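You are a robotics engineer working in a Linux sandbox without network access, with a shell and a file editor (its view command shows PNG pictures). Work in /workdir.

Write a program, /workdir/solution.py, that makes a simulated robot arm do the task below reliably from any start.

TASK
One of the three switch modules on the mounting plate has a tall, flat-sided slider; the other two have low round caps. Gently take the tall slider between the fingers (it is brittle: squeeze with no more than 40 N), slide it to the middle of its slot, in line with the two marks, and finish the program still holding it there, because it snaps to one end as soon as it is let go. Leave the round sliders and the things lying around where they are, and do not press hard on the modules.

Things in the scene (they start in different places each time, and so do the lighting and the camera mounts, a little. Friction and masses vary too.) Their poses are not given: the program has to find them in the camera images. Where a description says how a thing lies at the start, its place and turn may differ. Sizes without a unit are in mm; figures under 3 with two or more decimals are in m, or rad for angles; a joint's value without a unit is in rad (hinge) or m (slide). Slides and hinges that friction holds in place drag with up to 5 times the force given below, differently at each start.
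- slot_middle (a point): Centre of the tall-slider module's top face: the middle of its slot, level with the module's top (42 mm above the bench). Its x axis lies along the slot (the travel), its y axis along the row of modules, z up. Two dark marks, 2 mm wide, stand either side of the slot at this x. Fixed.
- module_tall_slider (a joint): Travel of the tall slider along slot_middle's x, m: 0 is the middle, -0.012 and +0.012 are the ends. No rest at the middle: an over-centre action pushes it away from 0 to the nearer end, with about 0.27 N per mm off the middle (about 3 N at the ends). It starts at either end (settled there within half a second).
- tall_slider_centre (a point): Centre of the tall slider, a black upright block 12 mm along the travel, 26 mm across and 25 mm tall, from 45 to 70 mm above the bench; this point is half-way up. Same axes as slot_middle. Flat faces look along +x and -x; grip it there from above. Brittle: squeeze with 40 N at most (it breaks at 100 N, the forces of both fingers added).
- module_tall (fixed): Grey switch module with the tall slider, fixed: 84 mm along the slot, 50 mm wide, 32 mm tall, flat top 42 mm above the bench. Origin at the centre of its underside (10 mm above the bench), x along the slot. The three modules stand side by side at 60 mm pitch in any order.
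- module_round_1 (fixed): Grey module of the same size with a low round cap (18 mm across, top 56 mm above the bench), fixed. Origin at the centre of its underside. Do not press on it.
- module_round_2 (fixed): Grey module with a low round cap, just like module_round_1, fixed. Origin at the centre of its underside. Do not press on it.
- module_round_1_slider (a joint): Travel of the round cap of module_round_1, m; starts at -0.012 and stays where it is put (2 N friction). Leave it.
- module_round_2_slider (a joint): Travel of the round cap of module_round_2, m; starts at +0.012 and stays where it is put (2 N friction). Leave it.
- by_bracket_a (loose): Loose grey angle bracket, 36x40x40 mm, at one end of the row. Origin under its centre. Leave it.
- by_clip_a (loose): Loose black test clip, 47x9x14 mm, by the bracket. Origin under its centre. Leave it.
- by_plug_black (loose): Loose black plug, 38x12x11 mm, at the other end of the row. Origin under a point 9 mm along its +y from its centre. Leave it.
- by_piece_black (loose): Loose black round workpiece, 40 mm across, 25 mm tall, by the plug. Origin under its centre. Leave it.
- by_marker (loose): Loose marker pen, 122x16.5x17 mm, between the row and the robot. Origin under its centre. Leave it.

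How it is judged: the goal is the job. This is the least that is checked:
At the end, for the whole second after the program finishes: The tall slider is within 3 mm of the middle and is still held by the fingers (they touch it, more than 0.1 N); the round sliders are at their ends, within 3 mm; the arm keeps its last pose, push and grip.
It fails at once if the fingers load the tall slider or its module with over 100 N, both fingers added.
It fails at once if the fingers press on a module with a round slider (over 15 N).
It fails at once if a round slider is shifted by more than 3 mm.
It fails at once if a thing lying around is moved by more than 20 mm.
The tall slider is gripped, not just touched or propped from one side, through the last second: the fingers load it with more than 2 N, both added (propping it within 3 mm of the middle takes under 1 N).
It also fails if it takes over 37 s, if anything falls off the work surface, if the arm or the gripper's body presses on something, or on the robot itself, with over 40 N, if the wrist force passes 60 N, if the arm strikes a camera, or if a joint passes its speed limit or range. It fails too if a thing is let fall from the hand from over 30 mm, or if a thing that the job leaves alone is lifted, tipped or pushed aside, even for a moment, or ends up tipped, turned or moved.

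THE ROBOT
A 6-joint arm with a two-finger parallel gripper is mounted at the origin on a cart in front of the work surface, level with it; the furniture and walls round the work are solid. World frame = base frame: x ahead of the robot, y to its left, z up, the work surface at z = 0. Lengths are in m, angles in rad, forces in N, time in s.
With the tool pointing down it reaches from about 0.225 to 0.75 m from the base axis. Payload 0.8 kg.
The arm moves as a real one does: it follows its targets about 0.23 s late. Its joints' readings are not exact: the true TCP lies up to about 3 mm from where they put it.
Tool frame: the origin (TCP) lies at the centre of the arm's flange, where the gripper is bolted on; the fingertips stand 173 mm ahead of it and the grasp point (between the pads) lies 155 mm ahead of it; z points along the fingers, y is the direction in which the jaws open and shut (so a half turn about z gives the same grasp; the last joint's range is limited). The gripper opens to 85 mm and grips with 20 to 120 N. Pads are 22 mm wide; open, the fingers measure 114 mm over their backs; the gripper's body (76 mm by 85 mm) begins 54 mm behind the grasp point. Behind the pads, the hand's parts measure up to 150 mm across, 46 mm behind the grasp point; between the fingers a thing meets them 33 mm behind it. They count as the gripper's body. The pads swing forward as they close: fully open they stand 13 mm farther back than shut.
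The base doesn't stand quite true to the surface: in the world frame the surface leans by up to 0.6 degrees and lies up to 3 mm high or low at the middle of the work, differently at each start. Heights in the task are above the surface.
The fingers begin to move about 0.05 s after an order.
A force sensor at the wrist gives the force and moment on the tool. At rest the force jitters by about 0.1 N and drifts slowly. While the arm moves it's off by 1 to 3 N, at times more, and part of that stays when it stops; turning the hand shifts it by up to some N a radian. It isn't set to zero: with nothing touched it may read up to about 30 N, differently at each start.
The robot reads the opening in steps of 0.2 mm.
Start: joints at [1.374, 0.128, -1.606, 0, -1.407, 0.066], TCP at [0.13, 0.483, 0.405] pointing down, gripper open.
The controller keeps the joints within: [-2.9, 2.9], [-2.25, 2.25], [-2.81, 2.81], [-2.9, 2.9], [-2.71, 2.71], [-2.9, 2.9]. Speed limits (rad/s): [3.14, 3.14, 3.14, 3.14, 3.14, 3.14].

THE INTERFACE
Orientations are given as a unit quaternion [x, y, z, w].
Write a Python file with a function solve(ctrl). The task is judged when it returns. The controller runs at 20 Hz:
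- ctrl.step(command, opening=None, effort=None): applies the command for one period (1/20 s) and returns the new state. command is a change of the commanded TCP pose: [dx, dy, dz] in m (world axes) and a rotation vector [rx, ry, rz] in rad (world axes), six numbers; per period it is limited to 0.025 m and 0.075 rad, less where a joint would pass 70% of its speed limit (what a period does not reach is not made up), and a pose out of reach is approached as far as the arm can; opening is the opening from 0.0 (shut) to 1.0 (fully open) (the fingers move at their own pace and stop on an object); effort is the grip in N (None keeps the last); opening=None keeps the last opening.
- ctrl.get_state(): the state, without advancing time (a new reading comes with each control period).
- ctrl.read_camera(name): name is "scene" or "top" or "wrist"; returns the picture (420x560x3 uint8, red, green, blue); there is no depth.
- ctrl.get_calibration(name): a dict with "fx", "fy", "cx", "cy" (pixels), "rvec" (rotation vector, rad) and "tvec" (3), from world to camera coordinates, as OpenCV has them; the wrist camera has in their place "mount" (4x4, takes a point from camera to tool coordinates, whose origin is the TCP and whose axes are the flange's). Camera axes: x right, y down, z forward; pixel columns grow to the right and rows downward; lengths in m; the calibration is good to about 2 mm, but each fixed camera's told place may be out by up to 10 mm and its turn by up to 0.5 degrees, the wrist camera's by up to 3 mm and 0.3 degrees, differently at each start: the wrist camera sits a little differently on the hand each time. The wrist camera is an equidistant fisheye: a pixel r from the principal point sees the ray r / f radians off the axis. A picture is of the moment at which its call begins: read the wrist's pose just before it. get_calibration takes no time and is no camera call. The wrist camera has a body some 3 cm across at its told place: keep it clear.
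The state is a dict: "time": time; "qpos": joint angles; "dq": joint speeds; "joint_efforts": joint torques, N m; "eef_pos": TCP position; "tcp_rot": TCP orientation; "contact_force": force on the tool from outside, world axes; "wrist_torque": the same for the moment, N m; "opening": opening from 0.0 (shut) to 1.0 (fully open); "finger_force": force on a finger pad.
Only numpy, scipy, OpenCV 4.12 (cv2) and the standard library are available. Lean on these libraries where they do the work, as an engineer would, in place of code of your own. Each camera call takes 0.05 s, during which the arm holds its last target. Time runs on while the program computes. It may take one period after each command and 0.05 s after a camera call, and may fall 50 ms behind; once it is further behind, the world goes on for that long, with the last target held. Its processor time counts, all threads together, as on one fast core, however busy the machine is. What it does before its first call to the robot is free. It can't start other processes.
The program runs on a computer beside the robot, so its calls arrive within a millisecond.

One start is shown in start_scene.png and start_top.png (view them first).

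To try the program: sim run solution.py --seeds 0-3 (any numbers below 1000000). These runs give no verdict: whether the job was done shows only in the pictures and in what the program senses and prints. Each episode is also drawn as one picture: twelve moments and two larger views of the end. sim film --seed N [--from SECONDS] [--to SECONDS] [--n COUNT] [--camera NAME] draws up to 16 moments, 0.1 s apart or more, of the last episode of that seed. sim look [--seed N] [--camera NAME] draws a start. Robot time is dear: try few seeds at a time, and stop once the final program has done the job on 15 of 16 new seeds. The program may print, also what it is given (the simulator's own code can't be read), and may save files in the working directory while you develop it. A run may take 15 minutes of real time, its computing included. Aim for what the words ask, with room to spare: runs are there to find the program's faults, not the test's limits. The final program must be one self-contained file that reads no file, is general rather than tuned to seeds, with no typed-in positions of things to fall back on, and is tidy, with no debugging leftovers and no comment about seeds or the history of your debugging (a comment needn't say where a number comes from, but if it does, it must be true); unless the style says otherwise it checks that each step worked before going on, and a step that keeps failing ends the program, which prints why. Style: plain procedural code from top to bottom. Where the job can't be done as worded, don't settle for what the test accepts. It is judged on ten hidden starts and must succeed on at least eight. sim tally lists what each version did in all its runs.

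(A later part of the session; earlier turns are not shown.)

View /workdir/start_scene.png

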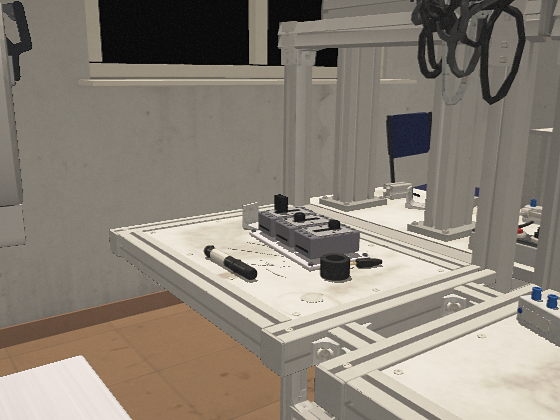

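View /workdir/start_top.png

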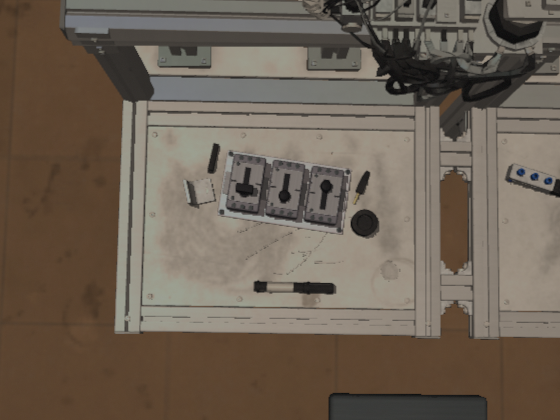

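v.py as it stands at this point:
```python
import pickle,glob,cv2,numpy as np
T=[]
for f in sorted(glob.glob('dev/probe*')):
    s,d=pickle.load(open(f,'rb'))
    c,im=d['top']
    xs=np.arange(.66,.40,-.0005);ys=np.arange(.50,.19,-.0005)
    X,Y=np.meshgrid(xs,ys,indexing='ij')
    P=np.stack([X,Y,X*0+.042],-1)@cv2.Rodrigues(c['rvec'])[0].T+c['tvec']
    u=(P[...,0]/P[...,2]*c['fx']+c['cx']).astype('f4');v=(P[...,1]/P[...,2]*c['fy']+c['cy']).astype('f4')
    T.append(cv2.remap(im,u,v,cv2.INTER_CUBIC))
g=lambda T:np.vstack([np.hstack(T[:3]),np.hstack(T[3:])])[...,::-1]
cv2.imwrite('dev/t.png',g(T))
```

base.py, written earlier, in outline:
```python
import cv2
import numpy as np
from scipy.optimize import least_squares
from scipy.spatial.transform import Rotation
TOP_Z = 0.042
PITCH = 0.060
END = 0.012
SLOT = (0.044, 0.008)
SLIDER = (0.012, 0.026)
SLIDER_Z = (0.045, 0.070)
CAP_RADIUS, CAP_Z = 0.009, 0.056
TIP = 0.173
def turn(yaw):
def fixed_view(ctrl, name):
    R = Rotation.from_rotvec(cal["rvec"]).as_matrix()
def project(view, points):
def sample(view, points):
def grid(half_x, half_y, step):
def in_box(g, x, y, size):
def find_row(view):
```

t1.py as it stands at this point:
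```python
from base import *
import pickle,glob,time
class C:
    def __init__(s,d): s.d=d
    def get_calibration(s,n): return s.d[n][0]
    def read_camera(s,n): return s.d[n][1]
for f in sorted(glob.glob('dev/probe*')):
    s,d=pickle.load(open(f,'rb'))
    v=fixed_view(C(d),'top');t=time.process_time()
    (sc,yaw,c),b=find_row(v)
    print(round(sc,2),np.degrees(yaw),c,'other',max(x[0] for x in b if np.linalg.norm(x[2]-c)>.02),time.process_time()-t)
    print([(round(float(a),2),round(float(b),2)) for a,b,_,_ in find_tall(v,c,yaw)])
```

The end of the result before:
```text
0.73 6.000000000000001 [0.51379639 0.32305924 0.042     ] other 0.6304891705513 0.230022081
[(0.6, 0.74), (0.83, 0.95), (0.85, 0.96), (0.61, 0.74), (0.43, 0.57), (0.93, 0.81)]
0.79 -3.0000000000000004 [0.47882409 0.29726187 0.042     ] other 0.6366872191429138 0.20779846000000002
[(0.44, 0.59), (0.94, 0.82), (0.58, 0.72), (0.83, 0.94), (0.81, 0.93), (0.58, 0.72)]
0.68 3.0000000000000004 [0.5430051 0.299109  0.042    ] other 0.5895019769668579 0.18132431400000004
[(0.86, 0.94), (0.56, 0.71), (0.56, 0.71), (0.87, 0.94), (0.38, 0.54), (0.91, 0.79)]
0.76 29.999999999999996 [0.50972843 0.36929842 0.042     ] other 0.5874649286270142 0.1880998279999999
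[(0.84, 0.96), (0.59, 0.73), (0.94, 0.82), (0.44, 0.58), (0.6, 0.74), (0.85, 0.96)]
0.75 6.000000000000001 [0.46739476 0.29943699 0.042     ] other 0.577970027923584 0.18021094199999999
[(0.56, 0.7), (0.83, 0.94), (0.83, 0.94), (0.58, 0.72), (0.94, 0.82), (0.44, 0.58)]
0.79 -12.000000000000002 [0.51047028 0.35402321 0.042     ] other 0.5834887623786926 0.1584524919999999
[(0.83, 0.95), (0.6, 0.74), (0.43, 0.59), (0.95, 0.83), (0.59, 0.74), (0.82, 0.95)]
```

```bash
cd /workdir; cat base.py > p2.py; cat >> p2.py <<'E'
import pickle,time
def pose(s): return s["eef_pos"], Rotation.from_quat(s["tcp_rot"])
def down(yaw):
    x,y,z=turn(yaw).T
    return Rotation.from_matrix(np.column_stack([y,x,-z]))
def move(ctrl,p,R,speed,opening=None):
    p0,R0=pose(ctrl.get_state())
    d=np.r_[p-p0,(R*R0.inv()).as_rotvec()]
    n=int(max(np.linalg.norm(d[:3])/speed,np.linalg.norm(d[3:])/0.8,0.2)*1.57*20)+1
    for f in np.diff((1-np.cos(np.linspace(0,np.pi,n+1)))/2): ctrl.step(d*f,opening,20)
    for k in range(14):
        s=ctrl.step(np.zeros(6))
        if k%3==1: print('  ',(1000*(s['eef_pos']-p)).round(2),np.degrees((R*pose(s)[1].inv()).magnitude()).round(2),end='')
    print(s['time'],s['opening'],s['contact_force'].round(1),s['qpos'].round(2))
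def solve(ctrl):
    v=fixed_view(ctrl,'top');(sc,yaw,c),b=find_row(v)
    _,_,mid,end=max(find_tall(v,c,yaw),key=lambda o:o[0])
    L=[]
    for h,o in((0.13,1),(0.11,.5),(0.088,.5),(0.088,0.14)):
        p=mid+turn(yaw)@[end,0,0];p[2]=h+TIP
        move(ctrl,p,down(yaw),0.25,o)
        L.append((ctrl.get_state(),ctrl.read_camera('wrist')))
    pickle.dump((ctrl.get_calibration('wrist'),mid,yaw,end,L),open('dev/w_%d.pkl'%(time.time()*1000),'wb'))
E
sim run p2.py --seeds 2-5
cat > v.py <<'E'
import pickle,glob,cv2,numpy as np
T=[]
for f in sorted(glob.glob('dev/w_*')):
    T.append(np.hstack([l[1] for l in pickle.load(open(f,'rb'))[-1][1:]]))
cv2.imwrite('dev/t.png',np.vstack(T)[...,::-1])
E
python v.py
```

View /workdir/dev/t.png

```text
seed 2: ran (8.35 s, 0.1 s of it while the program computed)
  peaks (forces smoothed over 0.04 s; joint_speed as a share of its limit): {'wrist_N': 0.44, 'joint_speed': 0.19}
  printed:
       [-3.54  1.22  1.18] 0.17   [-1.09  0.57  0.71] 0.06   [-0.44  0.45  0.66] 0.06   [-0.19  0.35  0.56] 0.06   [-0.06  0.26  0.49] 0.063.7 0.9996604215456675 [ -0.4  -4.4 -16.7] [ 0.63  0.62 -1.19  0.   -1.33 -1.  ]
       [0.07 0.08 5.64] 0.05   [ 0.   -0.01  1.2 ] 0.07   [0.09 0.01 0.55] 0.03   [ 0.09 -0.02  0.25] 0.02   [ 0.09 -0.05  0.08] 0.014.8 0.5009953161592506 [ -0.1  -4.2 -16.7] [ 0.63  0.64 -1.21  0.   -1.29 -1.  ]
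       [-0.01 -0.14  5.71] 0.06   [-0.03 -0.16  1.13] 0.07   [ 0.08 -0.08  0.49] 0.02   [ 0.08 -0.08  0.2 ] 0.02   [ 0.08 -0.11  0.04] 0.025.9 0.5009953161592506 [ -0.6  -4.2 -16.8] [ 0.63  0.66 -1.23 -0.   -1.25 -1.  ]
       [ 0.08 -0.11 -0.07] 0.02   [ 0.07 -0.1  -0.07] 0.02   [ 0.07 -0.1  -0.07] 0.02   [ 0.04 -0.13 -0.13] 0.02   [ 0.04 -0.13 -0.14] 0.027.0 0.1398126463700234 [ -0.5  -4.1 -16.9] [ 0.63  0.66 -1.24 -0.   -1.25 -1.  ]
seed 3: ran (8.31 s, 0.11 s of it while the program computed)
  peaks (forces smoothed over 0.04 s; joint_speed as a share of its limit): {'wrist_N': 0.44, 'joint_speed': 0.19}
  printed:
       [-3.17  2.25  1.3 ] 0.13   [-0.97  0.86  0.71] 0.05   [-0.37  0.53  0.6 ] 0.06   [-0.15  0.39  0.52] 0.06   [-0.04  0.28  0.47] 0.063.6583 0.9996604215456675 [ 5.3 -0.2  0.3] [ 0.51  0.31 -1.62  0.   -1.21 -1.01]
       [0.14 0.11 5.69] 0.04   [ 0.02 -0.    1.28] 0.06   [0.11 0.01 0.53] 0.03   [ 0.1  -0.03  0.24] 0.02   [ 0.08 -0.06  0.09] 0.014.7583 0.5009953161592506 [5.2 0.2 0.2] [ 0.51  0.33 -1.64  0.   -1.17 -1.01]
       [-0.04 -0.15  5.77] 0.06   [-0.06 -0.16  1.2 ] 0.08   [ 0.07 -0.09  0.47] 0.01   [ 0.07 -0.1   0.19] 0.02   [ 0.06 -0.11  0.03] 0.015.8583 0.5009953161592506 [ 5.7 -0.2  0.2] [ 0.51  0.36 -1.66 -0.   -1.12 -1.01]
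       [ 0.06 -0.11 -0.07] 0.02   [ 0.06 -0.11 -0.07] 0.02   [ 0.06 -0.11 -0.07] 0.02   [ 0.05 -0.1  -0.07] 0.01   [-0.05 -0.   -0.14] 0.026.9583 0.1398126463700234 [5.6 0.1 0.4] [ 0.51  0.36 -1.66 -0.   -1.12 -1.01]
seed 4: ran (8.18 s, 0.08 s of it while the program computed)
  peaks (forces smoothed over 0.04 s; joint_speed as a share of its limit): {'wrist_N': 0.43, 'joint_speed': 0.15}
  printed:
       [-3.71  1.34  0.94] 0.04   [-1.15  0.48  0.36] 0.02   [-0.48  0.29  0.26] 0.03   [-0.22  0.18  0.16] 0.03   [-0.09  0.09  0.08] 0.023.5333 0.9996604215456675 [-13.7  -1.   -4. ] [ 0.64  0.54 -1.31 -0.   -1.29 -0.72]
       [ 0.12 -0.02  5.57] 0.03   [ 0.07 -0.1   1.22] 0.06   [ 0.14 -0.04  0.55] 0.01   [ 0.12 -0.06  0.25] 0.01   [ 0.1  -0.07  0.08] 0.014.6333 0.5009953161592506 [-13.5  -1.1  -4. ] [ 0.64  0.56 -1.33 -0.   -1.25 -0.72]
       [-0.01 -0.15  5.72] 0.06   [-0.03 -0.16  1.15] 0.07   [ 0.09 -0.08  0.49] 0.01   [ 0.08 -0.08  0.2 ] 0.01   [ 0.07 -0.09  0.03] 0.015.7333 0.5009953161592506 [-13.5  -1.2  -4.3] [ 0.64  0.58 -1.35 -0.   -1.21 -0.72]
       [ 0.07 -0.1  -0.07] 0.01   [ 0.07 -0.1  -0.07] 0.01   [ 0.07 -0.1  -0.07] 0.01   [ 0.06 -0.1  -0.09] 0.01   [ 0.02 -0.12 -0.15] 0.026.8333 0.1398126463700234 [-13.6  -1.2  -4.3] [ 0.64  0.58 -1.35 -0.   -1.21 -0.72]
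seed 5: ran (7.79 s, 0.14 s of it while the program computed)
  peaks (forces smoothed over 0.04 s; joint_speed as a share of its limit): {'wrist_N': 0.42, 'joint_speed': 0.22}
  printed:
       [-4.26  1.39  1.92] 0.35   [-1.3   0.5   1.04] 0.1   [-0.55  0.38  0.88] 0.08   [-0.26  0.3   0.76] 0.08   [-0.1   0.22  0.69] 0.083.1417 0.9996604215456675 [  2.6 -14.4  -2.7] [ 0.73  0.4  -1.51  0.   -1.24 -0.95]
       [0.12 0.12 5.71] 0.06   [ 0.04 -0.01  1.26] 0.06   [ 0.14 -0.    0.54] 0.03   [ 0.13 -0.04  0.24] 0.02   [ 0.12 -0.06  0.08] 0.024.2417 0.5009953161592506 [  2.6 -14.3  -2.6] [ 0.73  0.42 -1.53  0.   -1.19 -0.95]
       [ 0.02 -0.18  5.75] 0.06   [-0.   -0.19  1.18] 0.08   [ 0.11 -0.09  0.47] 0.02   [ 0.1  -0.1   0.19] 0.02   [ 0.09 -0.11  0.03] 0.025.3417 0.5009953161592506 [  2.6 -14.2  -3. ] [ 0.73  0.44 -1.55 -0.   -1.15 -0.95]
       [ 0.1  -0.12 -0.06] 0.02   [ 0.1  -0.12 -0.07] 0.02   [ 0.   -0.   -0.07] 0.01   [-0.06  0.08 -0.07] 0.02   [-0.11  0.07 -0.13] 0.026.4417 0.1398126463700234 [  2.9 -14.3  -2.7] [ 0.73  0.44 -1.55 -0.   -1.15 -0.95]
seed 2 drawn, picture: /workdir/pics/film_10_2.png
seed 3 drawn, picture: /workdir/pics/film_10_3.png
seed 4 drawn, picture: /workdir/pics/film_10_4.png
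seed 5 drawn, picture: /workdir/pics/film_10_5.png
4 run
```

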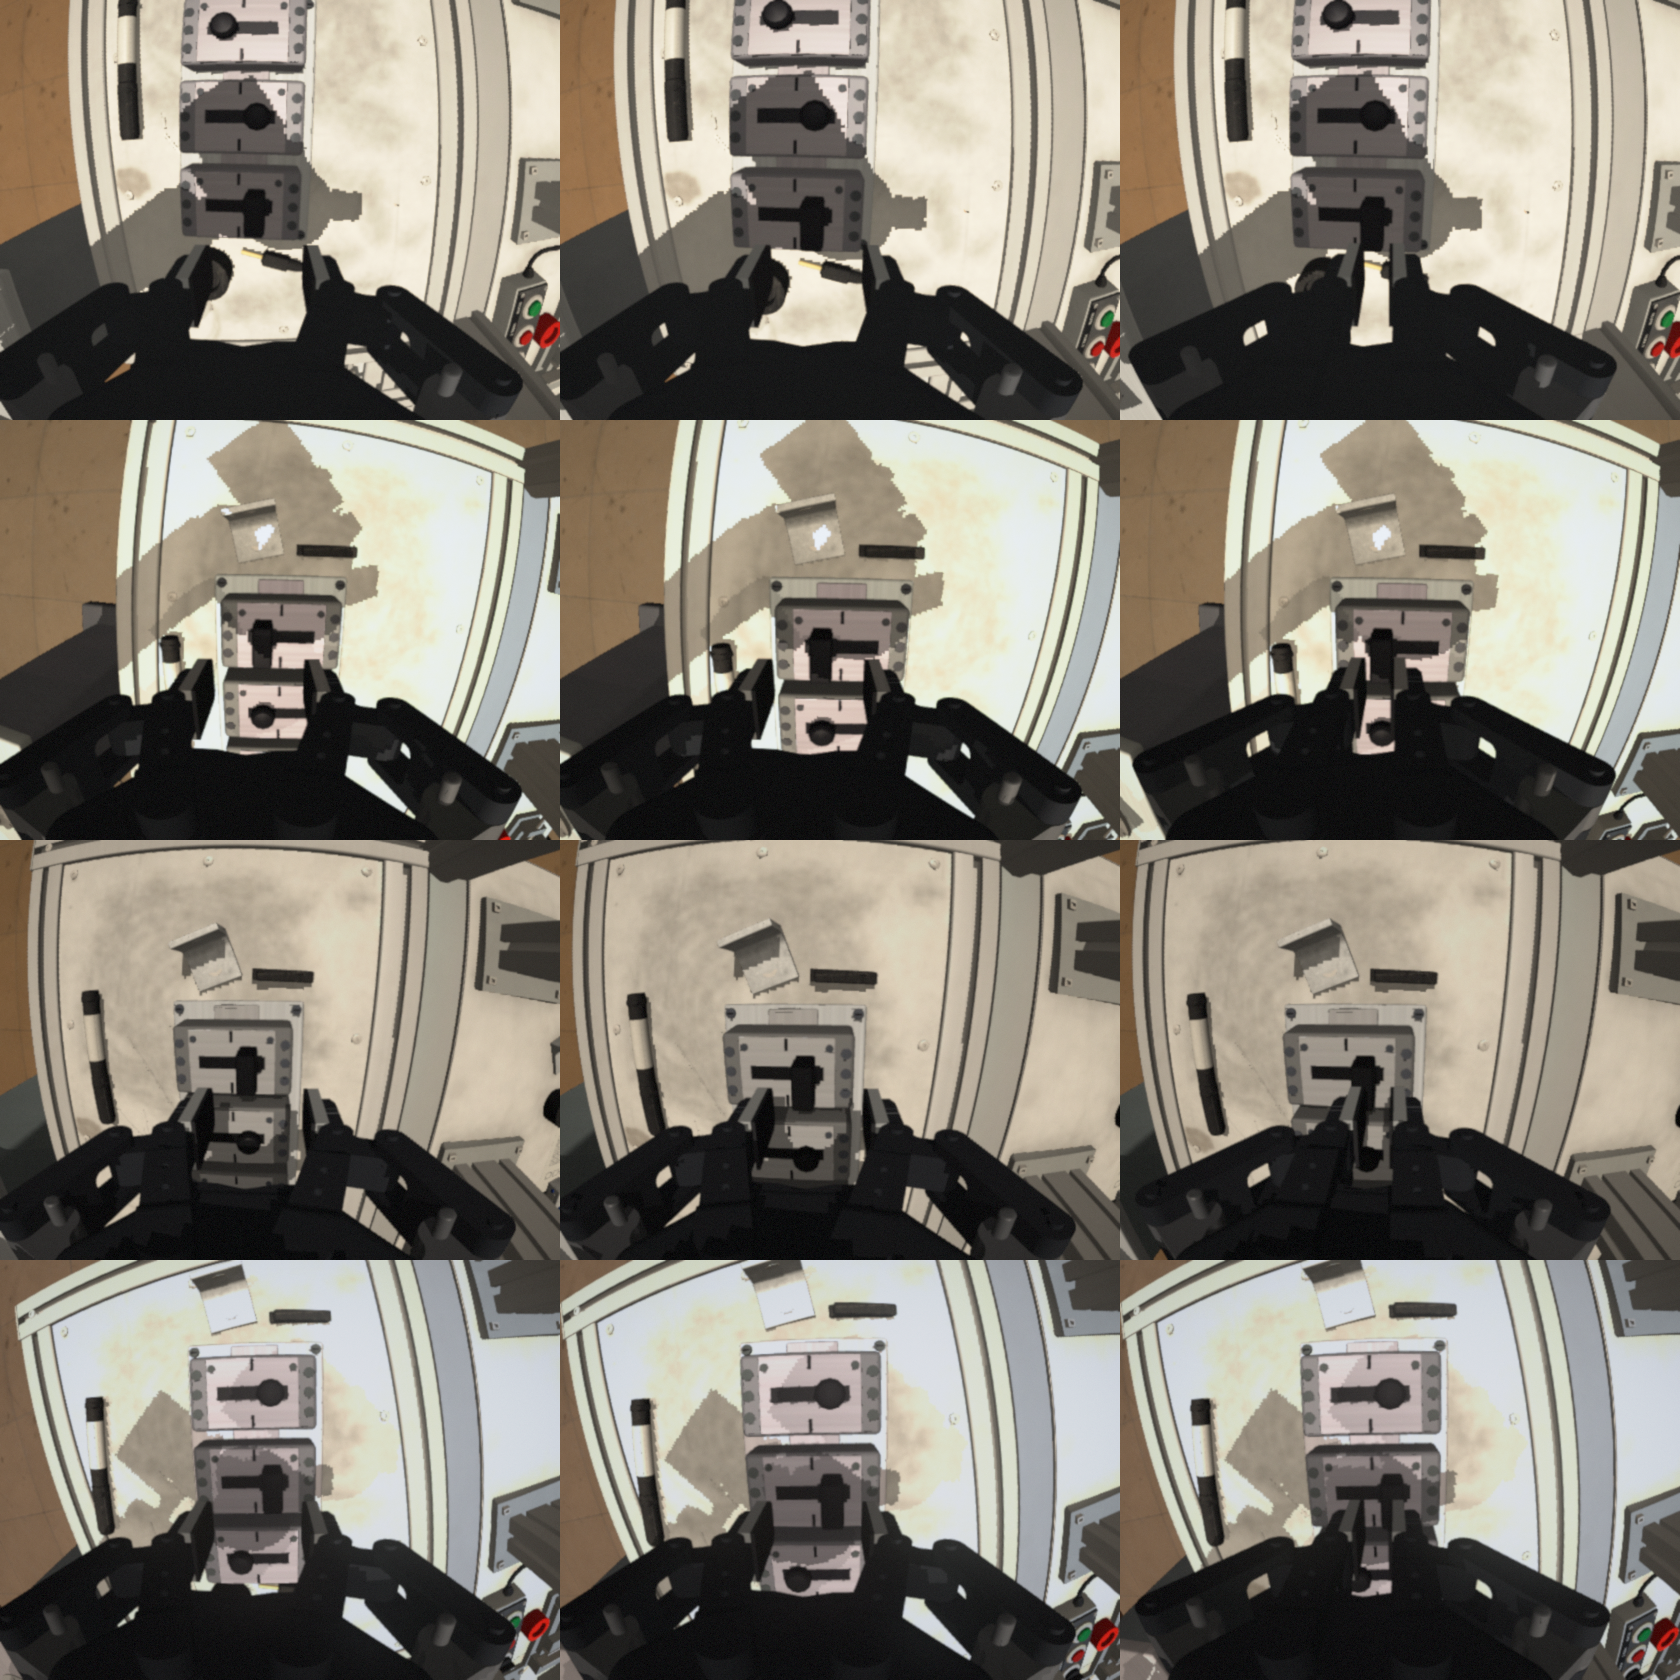

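```bash
cd /workdir; cat >> base.py <<'E'

def mkview(cal,s,im):
    R=Rotation.from_quat(s["tcp_rot"]).as_matrix();m=cal["mount"]
    return dict(cal=cal,R=R@m[:3,:3],origin=s["eef_pos"]+R@m[:3,3],fisheye=True,grey=cv2.cvtColor(im,cv2.COLOR_RGB2GRAY).astype(np.float32))
E
cat > v.py <<'E'
from base import *
import pickle,glob
T=[]
for f in sorted(glob.glob('dev/w_*')):
    cal,mid,yaw,end,L=pickle.load(open(f,'rb'))
    r=[]
    for s,im in L:
        a=sample(mkview(cal,s,im),mid+grid(.04,.045,.0002)@turn(yaw).T)
        r.append((255*(a/255)**.5).astype('u1'))
    T.append(np.hstack(r))
cv2.imwrite('dev/t.png',np.vstack(T))
E
python v.py
```

View /workdir/dev/t.png

View /workdir/pics/film_10_2.png

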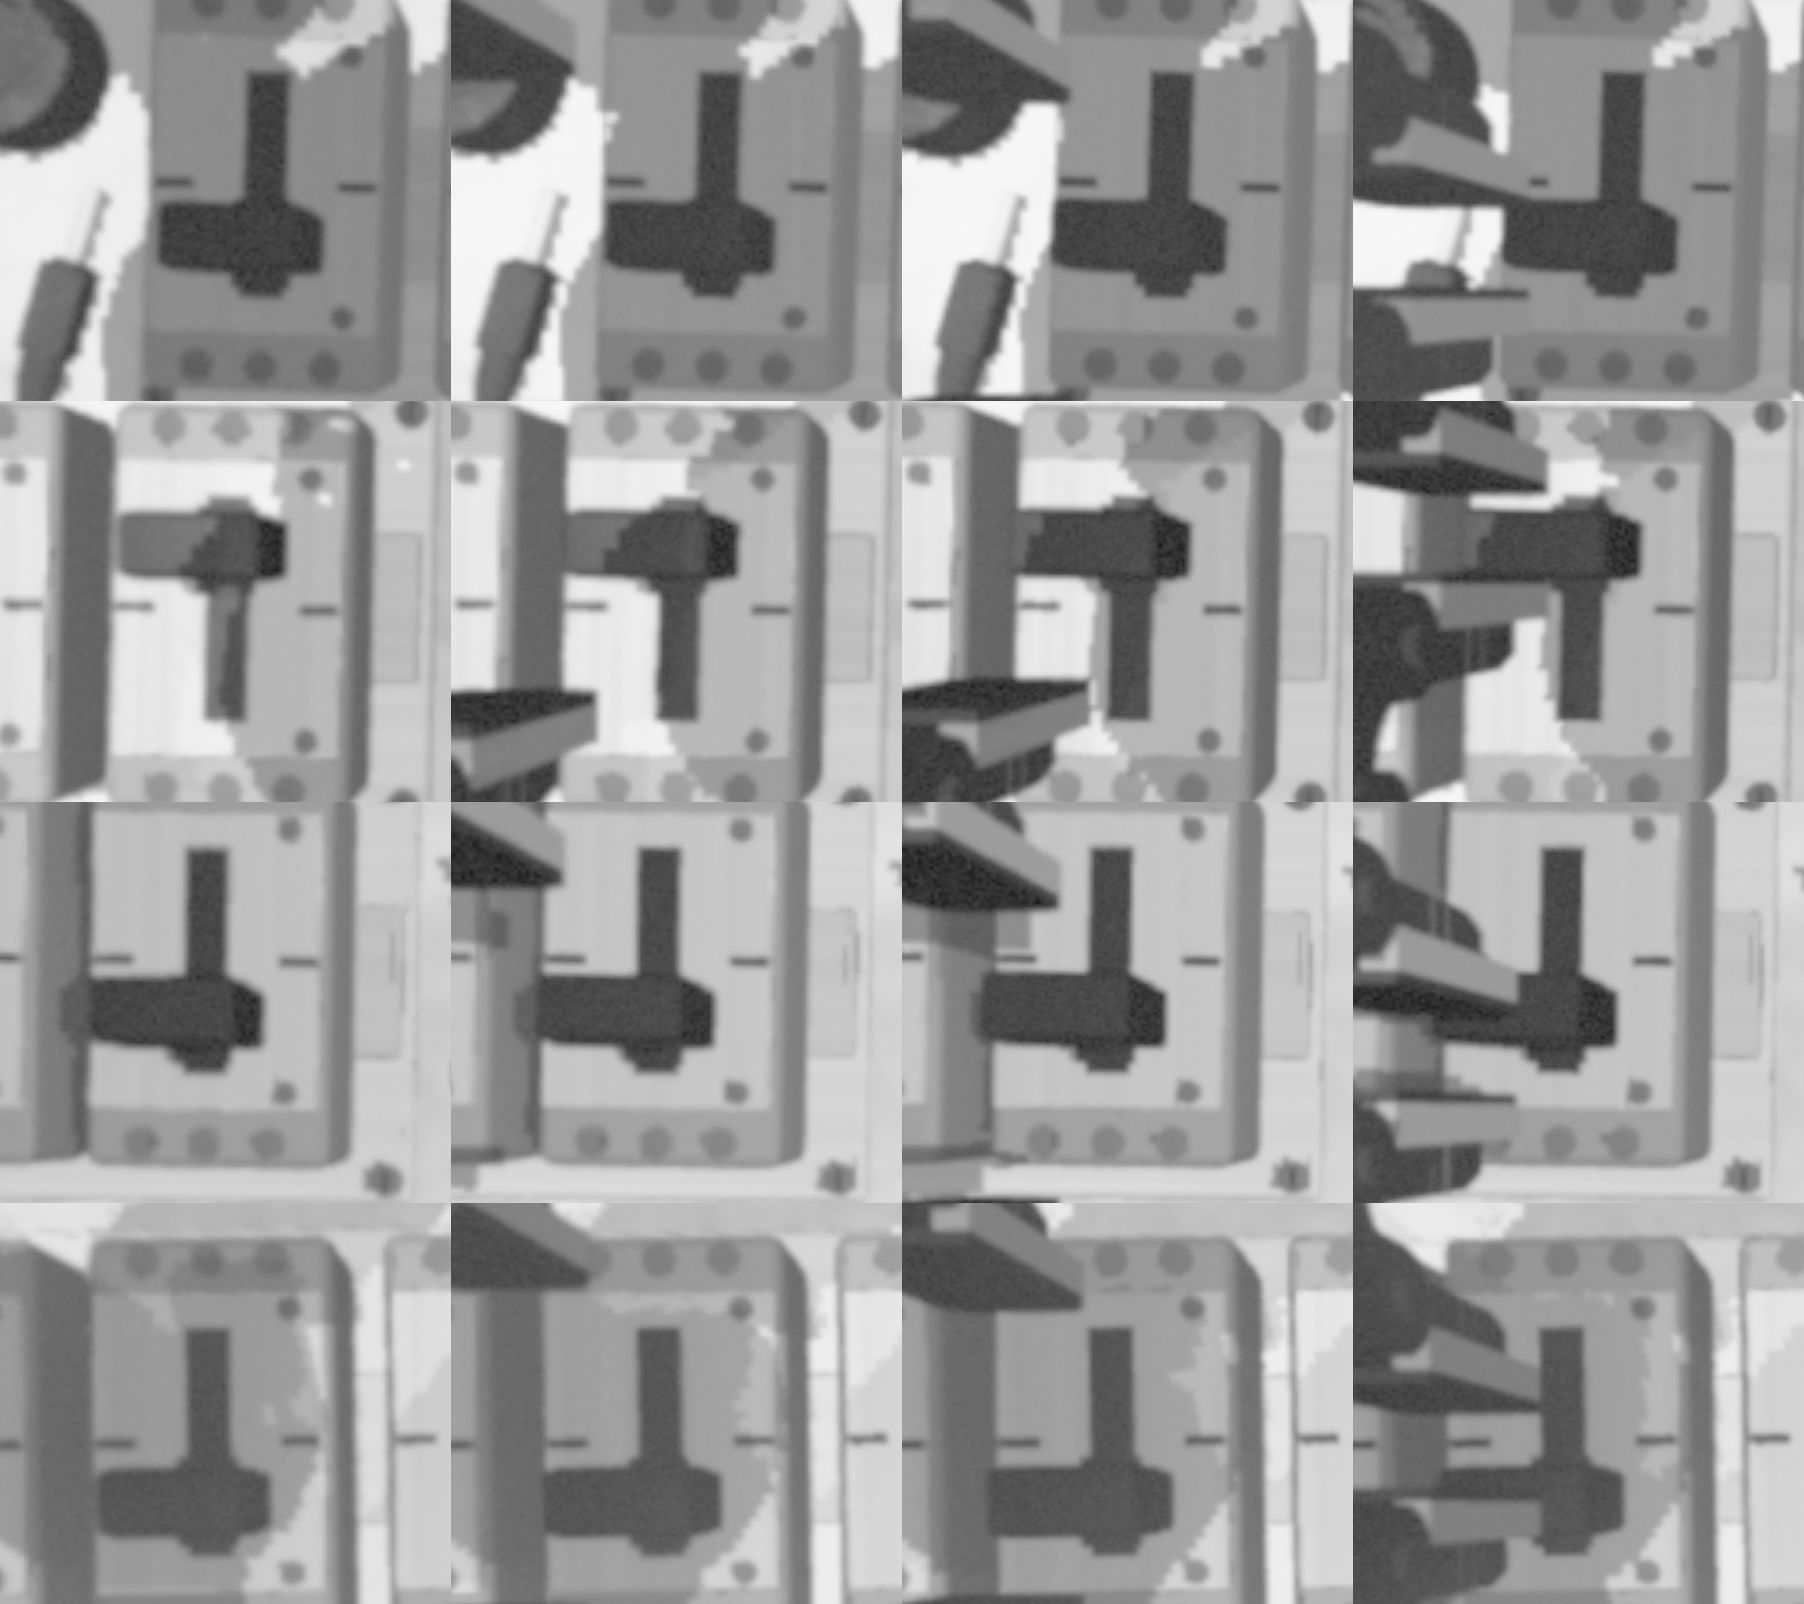

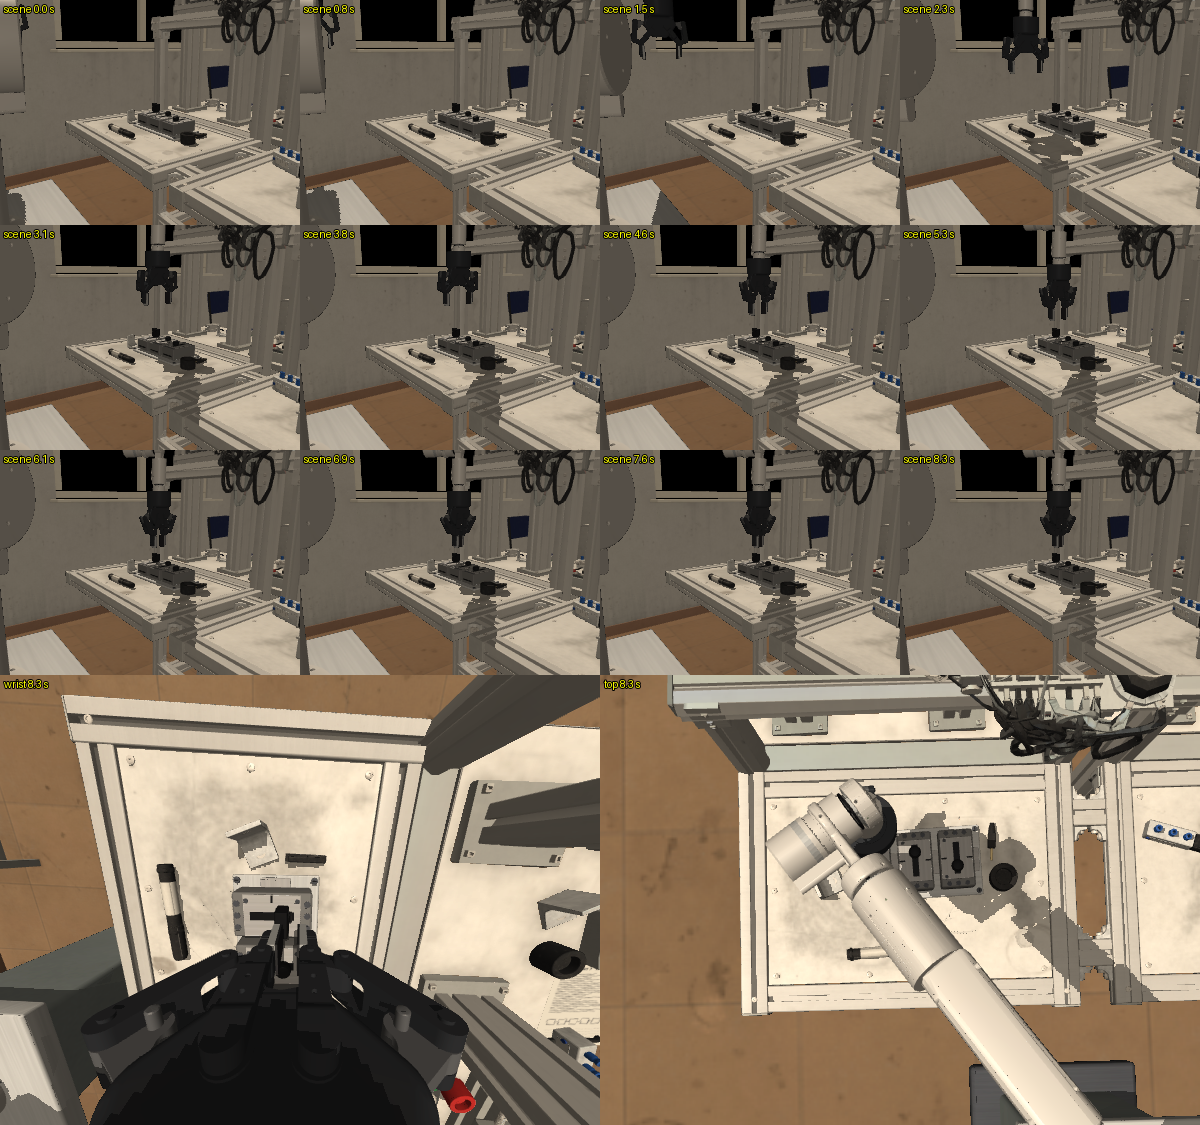

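```bash
cd /workdir; cat > solution.py <<'E'
"""Take the tall slider gently between the fingers and hold it at the middle of its slot.

The top camera finds the row of modules and tells which has the tall slider. Two wrist
pictures give that module's pose. The slider is gripped with the least force the gripper
has and moved until the wrist camera sees it in line with the mark.

A module's frame has its origin at the middle of the slot, on the top face, with x along
the slot and y along the row. The wrist camera always looks from the +y side.
"""
import cv2
import numpy as np
from scipy.ndimage import gaussian_filter1d
from scipy.optimize import least_squares
from scipy.spatial.transform import Rotation

# The modules (m). Heights other than TOP_Z are above a module's top face.
TOP_Z = 0.042
PITCH = 0.060
END = 0.012
SLOT = (0.044, 0.008)
MARK, MARK_Y = (0.002, 0.0075), 0.0183
SLIDER, SLIDER_BOTTOM, SLIDER_TOP = (0.012, 0.026), 0.003, 0.028
CAP_RADIUS, CAP_TOP = 0.009, 0.014

# The robot.
PERIOD = 0.05
TIP = 0.173
STROKE = 0.085
EFFORT = 20.0

# The plan. Heights are those of the shut fingertips above the module's top face.
LOOK_HEIGHT = 0.065
HOVER_HEIGHT = 0.040
GRIP_HEIGHT = 0.010
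LOOK_OFFSETS = (0.050, 0.0)     # along the row, for a stereo pair
APPROACH_GAP = 0.040
GRIP_INSET = 0.0035             # so that closing draws the slider off its end stop
CENTRED = 0.0004
BUMP_FORCE = 12.0
TRIES = 3
LAST_TRY_START = 22.0           # s


# ---------------------------------------------------------------- geometry and cameras

def turn(yaw):
    return Rotation.from_euler("z", yaw).as_matrix()


def to_world(module, points):
    """A module's pose is [x, y, z, yaw]."""
    return np.asarray(points) @ turn(module[3]).T + module[:3]


def to_module(module, points):
    return (points - module[:3]) @ turn(module[3])


def grid(half_x, half_y, step):
    """Points of the plane z = 0 around the origin: x down the rows, y along the columns."""
    nx, ny = round(half_x / step), round(half_y / step)
    x, y = np.mgrid[-nx:nx + 1, -ny:ny + 1] * step
    return np.dstack([x, y, np.zeros_like(x)])


def take_view(ctrl, name):
    """A picture with its camera's pose. Brightness is logarithmic, to tame the shadows."""
    cal = ctrl.get_calibration(name)
    if "mount" in cal:
        state = ctrl.get_state()
        tool = Rotation.from_quat(state["tcp_rot"]).as_matrix()
        axes = tool @ cal["mount"][:3, :3]
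        origin = state["eef_pos"] + tool @ cal["mount"][:3, 3]
    else:
        axes = Rotation.from_rotvec(cal["rvec"]).as_matrix().T
        origin = -axes @ cal["tvec"]
    grey = cv2.cvtColor(ctrl.read_camera(name), cv2.COLOR_RGB2GRAY)
    return {"cal": cal, "axes": axes, "origin": origin,
            "image": np.log(grey.astype(np.float32) + 10)}


def sample(view, points):
    """The picture's brightness at a 2-D array of world points."""
    cal = view["cal"]
    p = (points - view["origin"]) @ view["axes"]
    if "mount" in cal:
        r = np.hypot(p[..., :1], p[..., 1:2]) + 1e-12
        xy = p[..., :2] / r * np.arctan2(r, p[..., 2:])
    else:
        xy = p[..., :2] / p[..., 2:]
    pixels = (xy * [cal["fx"], cal["fy"]] + [cal["cx"], cal["cy"]]).astype(np.float32)
    return cv2.remap(view["image"], pixels, None, cv2.INTER_LINEAR,
                     borderMode=cv2.BORDER_REPLICATE)


# ---------------------------------------------------------------- finding the module

def in_box(points, x, y, size):
    return (abs(points[..., 0] - x) <= size[0] / 2) & (abs(points[..., 1] - y) <= size[1] / 2)


def draw_module(view, module, travel, tall, step):
    """A template of the module's top face as this camera would see it."""
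    fine = 3
    face = grid(round(0.028 / step) * step, round(0.022 / step) * step, step / fine)
    eye = to_module(module, view["origin"])
    dark = in_box(face, 0, 0, SLOT) | in_box(face, 0, MARK_Y, MARK) | in_box(face, 0, -MARK_Y, MARK)
    for z in np.linspace(SLIDER_BOTTOM, SLIDER_TOP if tall else CAP_TOP, 4):
        level = face + (eye - face) * z / eye[2]
        if tall:
            dark |= in_box(level, travel, 0, SLIDER)
        else:
            dark |= np.hypot(level[..., 0] - travel, level[..., 1]) < CAP_RADIUS
    return -cv2.GaussianBlur(dark.astype(np.float32), None, 0.7 * fine)[::fine, ::fine]


def match_module(view, guess, travel, tall, reach, turns, step):
    """Best (score, pose) of the template within `reach` of the guess, over the given turns."""
    template = draw_module(view, guess, travel, tall, step)
    rows, cols = np.array(template.shape) // 2
    area = grid(rows * step + reach, cols * step + reach, step)
    found = []
    for change in turns:
        pose = guess + [0, 0, 0, change]
        scores = cv2.matchTemplate(sample(view, to_world(pose, area)), template, cv2.TM_CCOEFF_NORMED)
        _, score, _, (col, row) = cv2.minMaxLoc(scores)
        found.append((score, np.r_[to_world(pose, area[row + rows, col + cols]), pose[3]]))
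    return max(found, key=lambda item: item[0])


def find_row(view):
    """Pose of the middle one of three modules in a row, searched for over the whole bench."""
    step = 0.002
    pitch = round(PITCH / step)
    axis = view["axes"][:, 2]
    centre = view["origin"] + axis * (TOP_Z - view["origin"][2]) / axis[2]
    area = grid(0.28, 0.28, step)
    templates = [draw_module(view, np.r_[centre, 0], end, False, step) for end in (-END, END)]
    rows, cols = np.array(templates[0].shape) // 2
    found = []
    for yaw in np.radians(np.arange(-90, 90, 3)):
        pose = np.r_[centre, yaw]
        seen = sample(view, to_world(pose, area))
        one = np.maximum(*[cv2.matchTemplate(seen, t, cv2.TM_CCOEFF_NORMED) for t in templates])
        three = one[:, :-2 * pitch] + one[:, pitch:-pitch] + one[:, 2 * pitch:]
        _, score, _, (col, row) = cv2.minMaxLoc(three)
        found.append((score, np.r_[to_world(pose, area[row + rows, col + cols + pitch]), yaw]))
    return max(found, key=lambda item: item[0])[1]


def find_tall_module(view):
    """Rough pose of the tall slider's module and the end its slider is at, or None."""
    row = find_row(view)
    tall_ones = []
    for y in (-PITCH, 0, PITCH):
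        guess = np.r_[to_world(row, [0, y, 0]), row[3]]
        fits = [(*match_module(view, guess, end, tall, 0.004, [0], 0.001), end, tall)
                for end in (-END, END) for tall in (False, True)]
        score, pose, end, tall = max(fits, key=lambda item: item[0])
        if score < 0.6:
            return None
        if tall:
            tall_ones.append((pose, end))
    return tall_ones[0] if len(tall_ones) == 1 else None


def outline(end):
    """Points and outward normals on the marks and on the uncovered half of the slot."""
    free = -np.sign(end)
    points, normals = [], []
    for side in (-1, 1):
        for x in np.linspace(0.003, SLOT[0] / 2 - 0.002, 14):
            points.append([free * x, side * SLOT[1] / 2, 0])
            normals.append([0, side, 0])
        for y in (0.0007, 0.0021):
            points.append([free * SLOT[0] / 2, side * y, 0])
            normals.append([free, 0, 0])
        for mark in (-MARK_Y, MARK_Y):
            for y in np.linspace(-0.0025, 0.0025, 5):
                points.append([side * MARK[0] / 2, mark + y, 0])
                normals.append([side, 0, 0])
            for x in (-0.0002, 0.0002):
                points.append([x, mark + side * MARK[1] / 2, 0])
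                normals.append([0, side, 0])
    return np.array(points), np.array(normals, float)


def measure_module(views, guess, end):
    """The module's pose, fitted to its outline in all the wrist views, or None."""
    points, normals = outline(end)
    across = np.linspace(-0.002, 0.002, 81)
    eyes, edges = [], []
    for view in views:
        score, pose = match_module(view, guess, end, True, 0.028, np.radians(np.arange(-5, 6)), 0.0005)
        if score < 0.5:
            return None
        lines = to_world(pose, points[:, None] + normals[:, None] * across[:, None])
        rise = gaussian_filter1d(sample(view, lines), 6, axis=1, order=1, mode="nearest")
        edges.append(lines[np.arange(len(points)), rise.argmax(axis=1)])
        eyes.append(view["origin"])

    def misfit(module):
        gaps = []
        for eye, edge in zip(eyes, edges):
            on_face = eye + (edge - eye) * (module[2] - eye[2]) / (edge[:, 2:] - eye[2])
            gaps.append(((to_module(module, on_face) - points) * normals).sum(axis=1))
        return 1000 * np.concatenate(gaps)

    fit = least_squares(misfit, pose, loss="cauchy", f_scale=0.3, x_scale=[1e-3, 1e-3, 1e-3, 1e-2])
    if np.mean(abs(fit.fun) < 0.6) < 0.7 or abs(fit.x[2] - TOP_Z) > 0.012:
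        return None
    return fit.x


def dark_band(view, module, lanes, width, expected, reach):
    """Module x of a dark band of known width that crosses the given (y, z) lanes, or None."""
    step = 0.00005
    half, n = round(width / 2 / step), round((reach + width / 2) / step)
    xs = expected + np.arange(-n, n + 1) * step
    points = np.array([np.column_stack([xs, np.full_like(xs, y), np.full_like(xs, z)]) for y, z in lanes])
    profile = sample(view, to_world(module, points)).mean(axis=0)
    rise = gaussian_filter1d(profile, 8, order=1, mode="nearest") / (1000 * step)
    both_edges = np.sqrt(np.clip(-rise[:-2 * half], 0, None) * np.clip(rise[2 * half:], 0, None))
    best = both_edges.argmax()
    return xs[best + half] if both_edges[best] > 0.08 else None


def measure_travel(ctrl, module, expected):
    """The slider's distance from the near mark, both seen in one wrist picture, or None."""
    view = take_view(ctrl, "wrist")
    mark_lanes = [(MARK_Y + y, 0) for y in np.linspace(-0.002, 0.002, 7)]
    foot_lanes = [(SLIDER[1] / 2, SLIDER_BOTTOM + z) for z in np.linspace(0.002, 0.006, 5)]
    mark = dark_band(view, module, mark_lanes, MARK[0], 0, 0.003)
    slider = dark_band(view, module, foot_lanes, SLIDER[0], expected, 0.007)
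    return None if mark is None or slider is None else slider - mark


# ---------------------------------------------------------------- moving

def wait(ctrl, seconds, gap=None):
    for _ in range(round(seconds / PERIOD)):
        state = ctrl.step(np.zeros(6), None if gap is None else gap / STROKE, EFFORT)
    return state


def move(ctrl, position, rotation, speed):
    """Go smoothly along a line and settle. False on an unexpected force or a missed goal."""
    start = ctrl.get_state()
    change = np.r_[position - start["eef_pos"],
                   (rotation * Rotation.from_quat(start["tcp_rot"]).inv()).as_rotvec()]
    seconds = np.pi / 2 * max(np.linalg.norm(change[:3]) / speed, np.linalg.norm(change[3:]) / 0.8, 0.15)
    progress = (1 - np.cos(np.linspace(0, np.pi, int(seconds / PERIOD) + 2))) / 2
    for share in np.r_[np.diff(progress), np.zeros(14)]:
        state = ctrl.step(change * share)
        if np.linalg.norm(state["contact_force"] - start["contact_force"]) > BUMP_FORCE:
            ctrl.step(np.r_[state["eef_pos"] - start["eef_pos"], np.zeros(3)] * 0)
            return False
    return np.linalg.norm(state["eef_pos"] - position) < 0.003


def move_over(ctrl, module, x, y, height, speed):
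    """Put the fingertips at a place in the module's frame, the jaws along the slot."""
    along, across, up = turn(module[3]).T
    rotation = Rotation.from_matrix(np.column_stack([across, along, -up]))
    return move(ctrl, to_world(module, [x, y, height + TIP]), rotation, speed)


def holding(state):
    return abs(state["opening"] * STROKE - SLIDER[0]) < 0.003 and state["finger_force"] > 3


def close_gently(ctrl):
    """Narrow the jaws slowly on to the slider. True if they then hold it."""
    for gap in np.r_[np.arange(APPROACH_GAP, 0.004, -0.001)]:
        wait(ctrl, PERIOD, gap)
    return holding(wait(ctrl, 0.4, 0.0))


# ---------------------------------------------------------------- the job

def solve(ctrl):
    wait(ctrl, 0.5, STROKE)
    rough, end = find_tall_module(take_view(ctrl, "top"))
    views = []
    for y in LOOK_OFFSETS:
        print(move_over(ctrl, rough, 0, y, LOOK_HEIGHT, 0.3))
        views.append(take_view(ctrl, "wrist"))
    module = measure_module(views, rough, end)
    print(rough, module, end, measure_travel(ctrl, module, end))
    x = end - np.sign(end) * GRIP_INSET
    wait(ctrl, PERIOD, APPROACH_GAP)
    print(move_over(ctrl, module, x, 0, HOVER_HEIGHT, 0.1), measure_travel(ctrl, module, end))
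    print(move_over(ctrl, module, x, 0, GRIP_HEIGHT, 0.03), measure_travel(ctrl, module, end))
    print(close_gently(ctrl), ctrl.get_state())
    for _ in range(4):
        t = measure_travel(ctrl, module, x if _ == 0 else 0)
        print(t)
        if abs(t) < CENTRED: break
        x -= t
        print(move_over(ctrl, module, x, 0, GRIP_HEIGHT, 0.015))
E
cat > mk.sh <<'E'
cat solution.py > devrun.py
cat >> devrun.py <<'X'

import pickle as _p, time as _t
_solve = solve
class _Log:
    def __init__(s,c): s.c=c; s.im=[]; s.st=[]
    def step(s,*a,**k):
        r=s.c.step(*a,**k); s.st.append(r); return r
    def get_state(s): return s.c.get_state()
    def get_calibration(s,n): return s.c.get_calibration(n)
    def read_camera(s,n):
        st=s.c.get_state(); im=s.c.read_camera(n); s.im.append((n,s.c.get_calibration(n),st,im)); return im
def solve(ctrl):
    L=_Log(ctrl)
    try:
        _solve(L)
        for _ in range(20): L.step(np.zeros(6))
        L.read_camera('wrist')
    finally:
        f='dev/r_%d.pkl'%(_t.time()*1000); print(f,'max finger',max(s['finger_force'] for s in L.st))
        _p.dump((L.im,L.st),open(f,'wb'))
X
E
cat > t1.py <<'E'
from solution import *
import pickle,glob,time
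class C:
    def __init__(s,cal,st,im): s.a=cal,st,im
    def get_calibration(s,n): return s.a[0]
    def get_state(s): return s.a[1]
    def read_camera(s,n): return s.a[2]
if __name__=='__main__':
  for f in sorted(glob.glob('dev/probe*')):
    s,d=pickle.load(open(f,'rb'));t=time.process_time()
    print(find_tall_module(take_view(C(d['top'][0],s,d['top'][1]),'top')),time.process_time()-t)
  for f in sorted(glob.glob('dev/w_*')):
    cal,mid,yaw,end,L=pickle.load(open(f,'rb'))
    V=[take_view(C(cal,s,im),'w') for s,im in L];t=time.process_time()
    for vs in (V[:1],V[1:2],V[:2]):
        m=measure_module(vs,np.r_[mid,yaw],end);print(m,end,m is not None and [measure_travel(C(cal,s,im),m,end) for s,im in L],time.process_time()-t)
E
python t1.py
```

```text
(array([0.50642564, 0.38362055, 0.042     , 0.10471976]), 0.012) 0.584807071
(array([ 0.47373901,  0.2384474 ,  0.042     , -0.05235988]), 0.012) 0.5357450620000002
(array([0.5398126 , 0.3600254 , 0.042     , 0.05235988]), 0.012) 0.519635278
(array([0.51009445, 0.37066444, 0.042     , 0.52359878]), -0.012) 0.538353297
(array([0.46133218, 0.35832713, 0.042     , 0.05235988]), -0.012) 0.5283762530000002
(array([ 0.51026237,  0.35304506,  0.042     , -0.20943951]), 0.012) 0.5616915789999997
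[ 0.47330571  0.24594601  0.04436475 -0.08094608] 0.012 [np.float64(0.01195), np.float64(0.0119), np.float64(0.011850000000000001), np.float64(0.0118)] 0.06195884599999957
[ 0.47311309  0.2458549   0.04315019 -0.08486288] 0.012 [np.float64(0.01205), np.float64(0.012), np.float64(0.012), np.float64(0.0119)] 0.11895469599999942
[ 0.47310681  0.24573857  0.04306744 -0.08296604] 0.012 [np.float64(0.012), np.float64(0.012), np.float64(0.01195), np.float64(0.0119)] 0.22652209499999998
[0.46261013 0.35958741 0.04174966 0.08124947] -0.012 [np.float64(-0.0118), np.float64(-0.0118), np.float64(-0.01165), np.float64(-0.01175)] 0.05876657900000026
[0.4626209  0.35953327 0.04078644 0.07818787] -0.012 [np.float64(-0.011850000000000001), np.float64(-0.0118), np.float64(-0.01165), np.float64(-0.0118)] 0.11817295300000019
[0.46265407 0.35934897 0.04049879 0.07915127] -0.012 [np.float64(-0.0119), np.float64(-0.01185), np.float64(-0.01175), np.float64(-0.0118)] 0.22227128399999962
[0.53174722 0.35471446 0.04198858 0.03685023] 0.012 [np.float64(0.01205), np.float64(0.0121), np.float64(0.01225), np.float64(0.01225)] 0.05993543499999987
[0.53150763 0.35464093 0.04139518 0.03713651] 0.012 [np.float64(0.01215), np.float64(0.012150000000000001), np.float64(0.01235), np.float64(0.0123)] 0.12211122899999971
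[0.53159481 0.35457788 0.0413204  0.03684896] 0.012 [np.float64(0.012150000000000001), np.float64(0.012150000000000001), np.float64(0.012350000000000002), np.float64(0.0123)] 0.22932896699999983
[ 0.51798299  0.35065779  0.04724247 -0.19125452] 0.012 [np.float64(0.01195), np.float64(0.0117), np.float64(0.01175), np.float64(0.011550000000000001)] 0.05467491400000046
[ 0.5177605   0.35049276  0.04572092 -0.19160214] 0.012 [np.float64(0.012050000000000002), np.float64(0.0118), np.float64(0.011850000000000001), np.float64(0.011699999999999999)] 0.10993757600000009
[ 0.51774929  0.35029069  0.04539577 -0.19046122] 0.012 [np.float64(0.01205), np.float64(0.011800000000000001), np.float64(0.011850000000000001), np.float64(0.0117)] 0.20461423099999987
```

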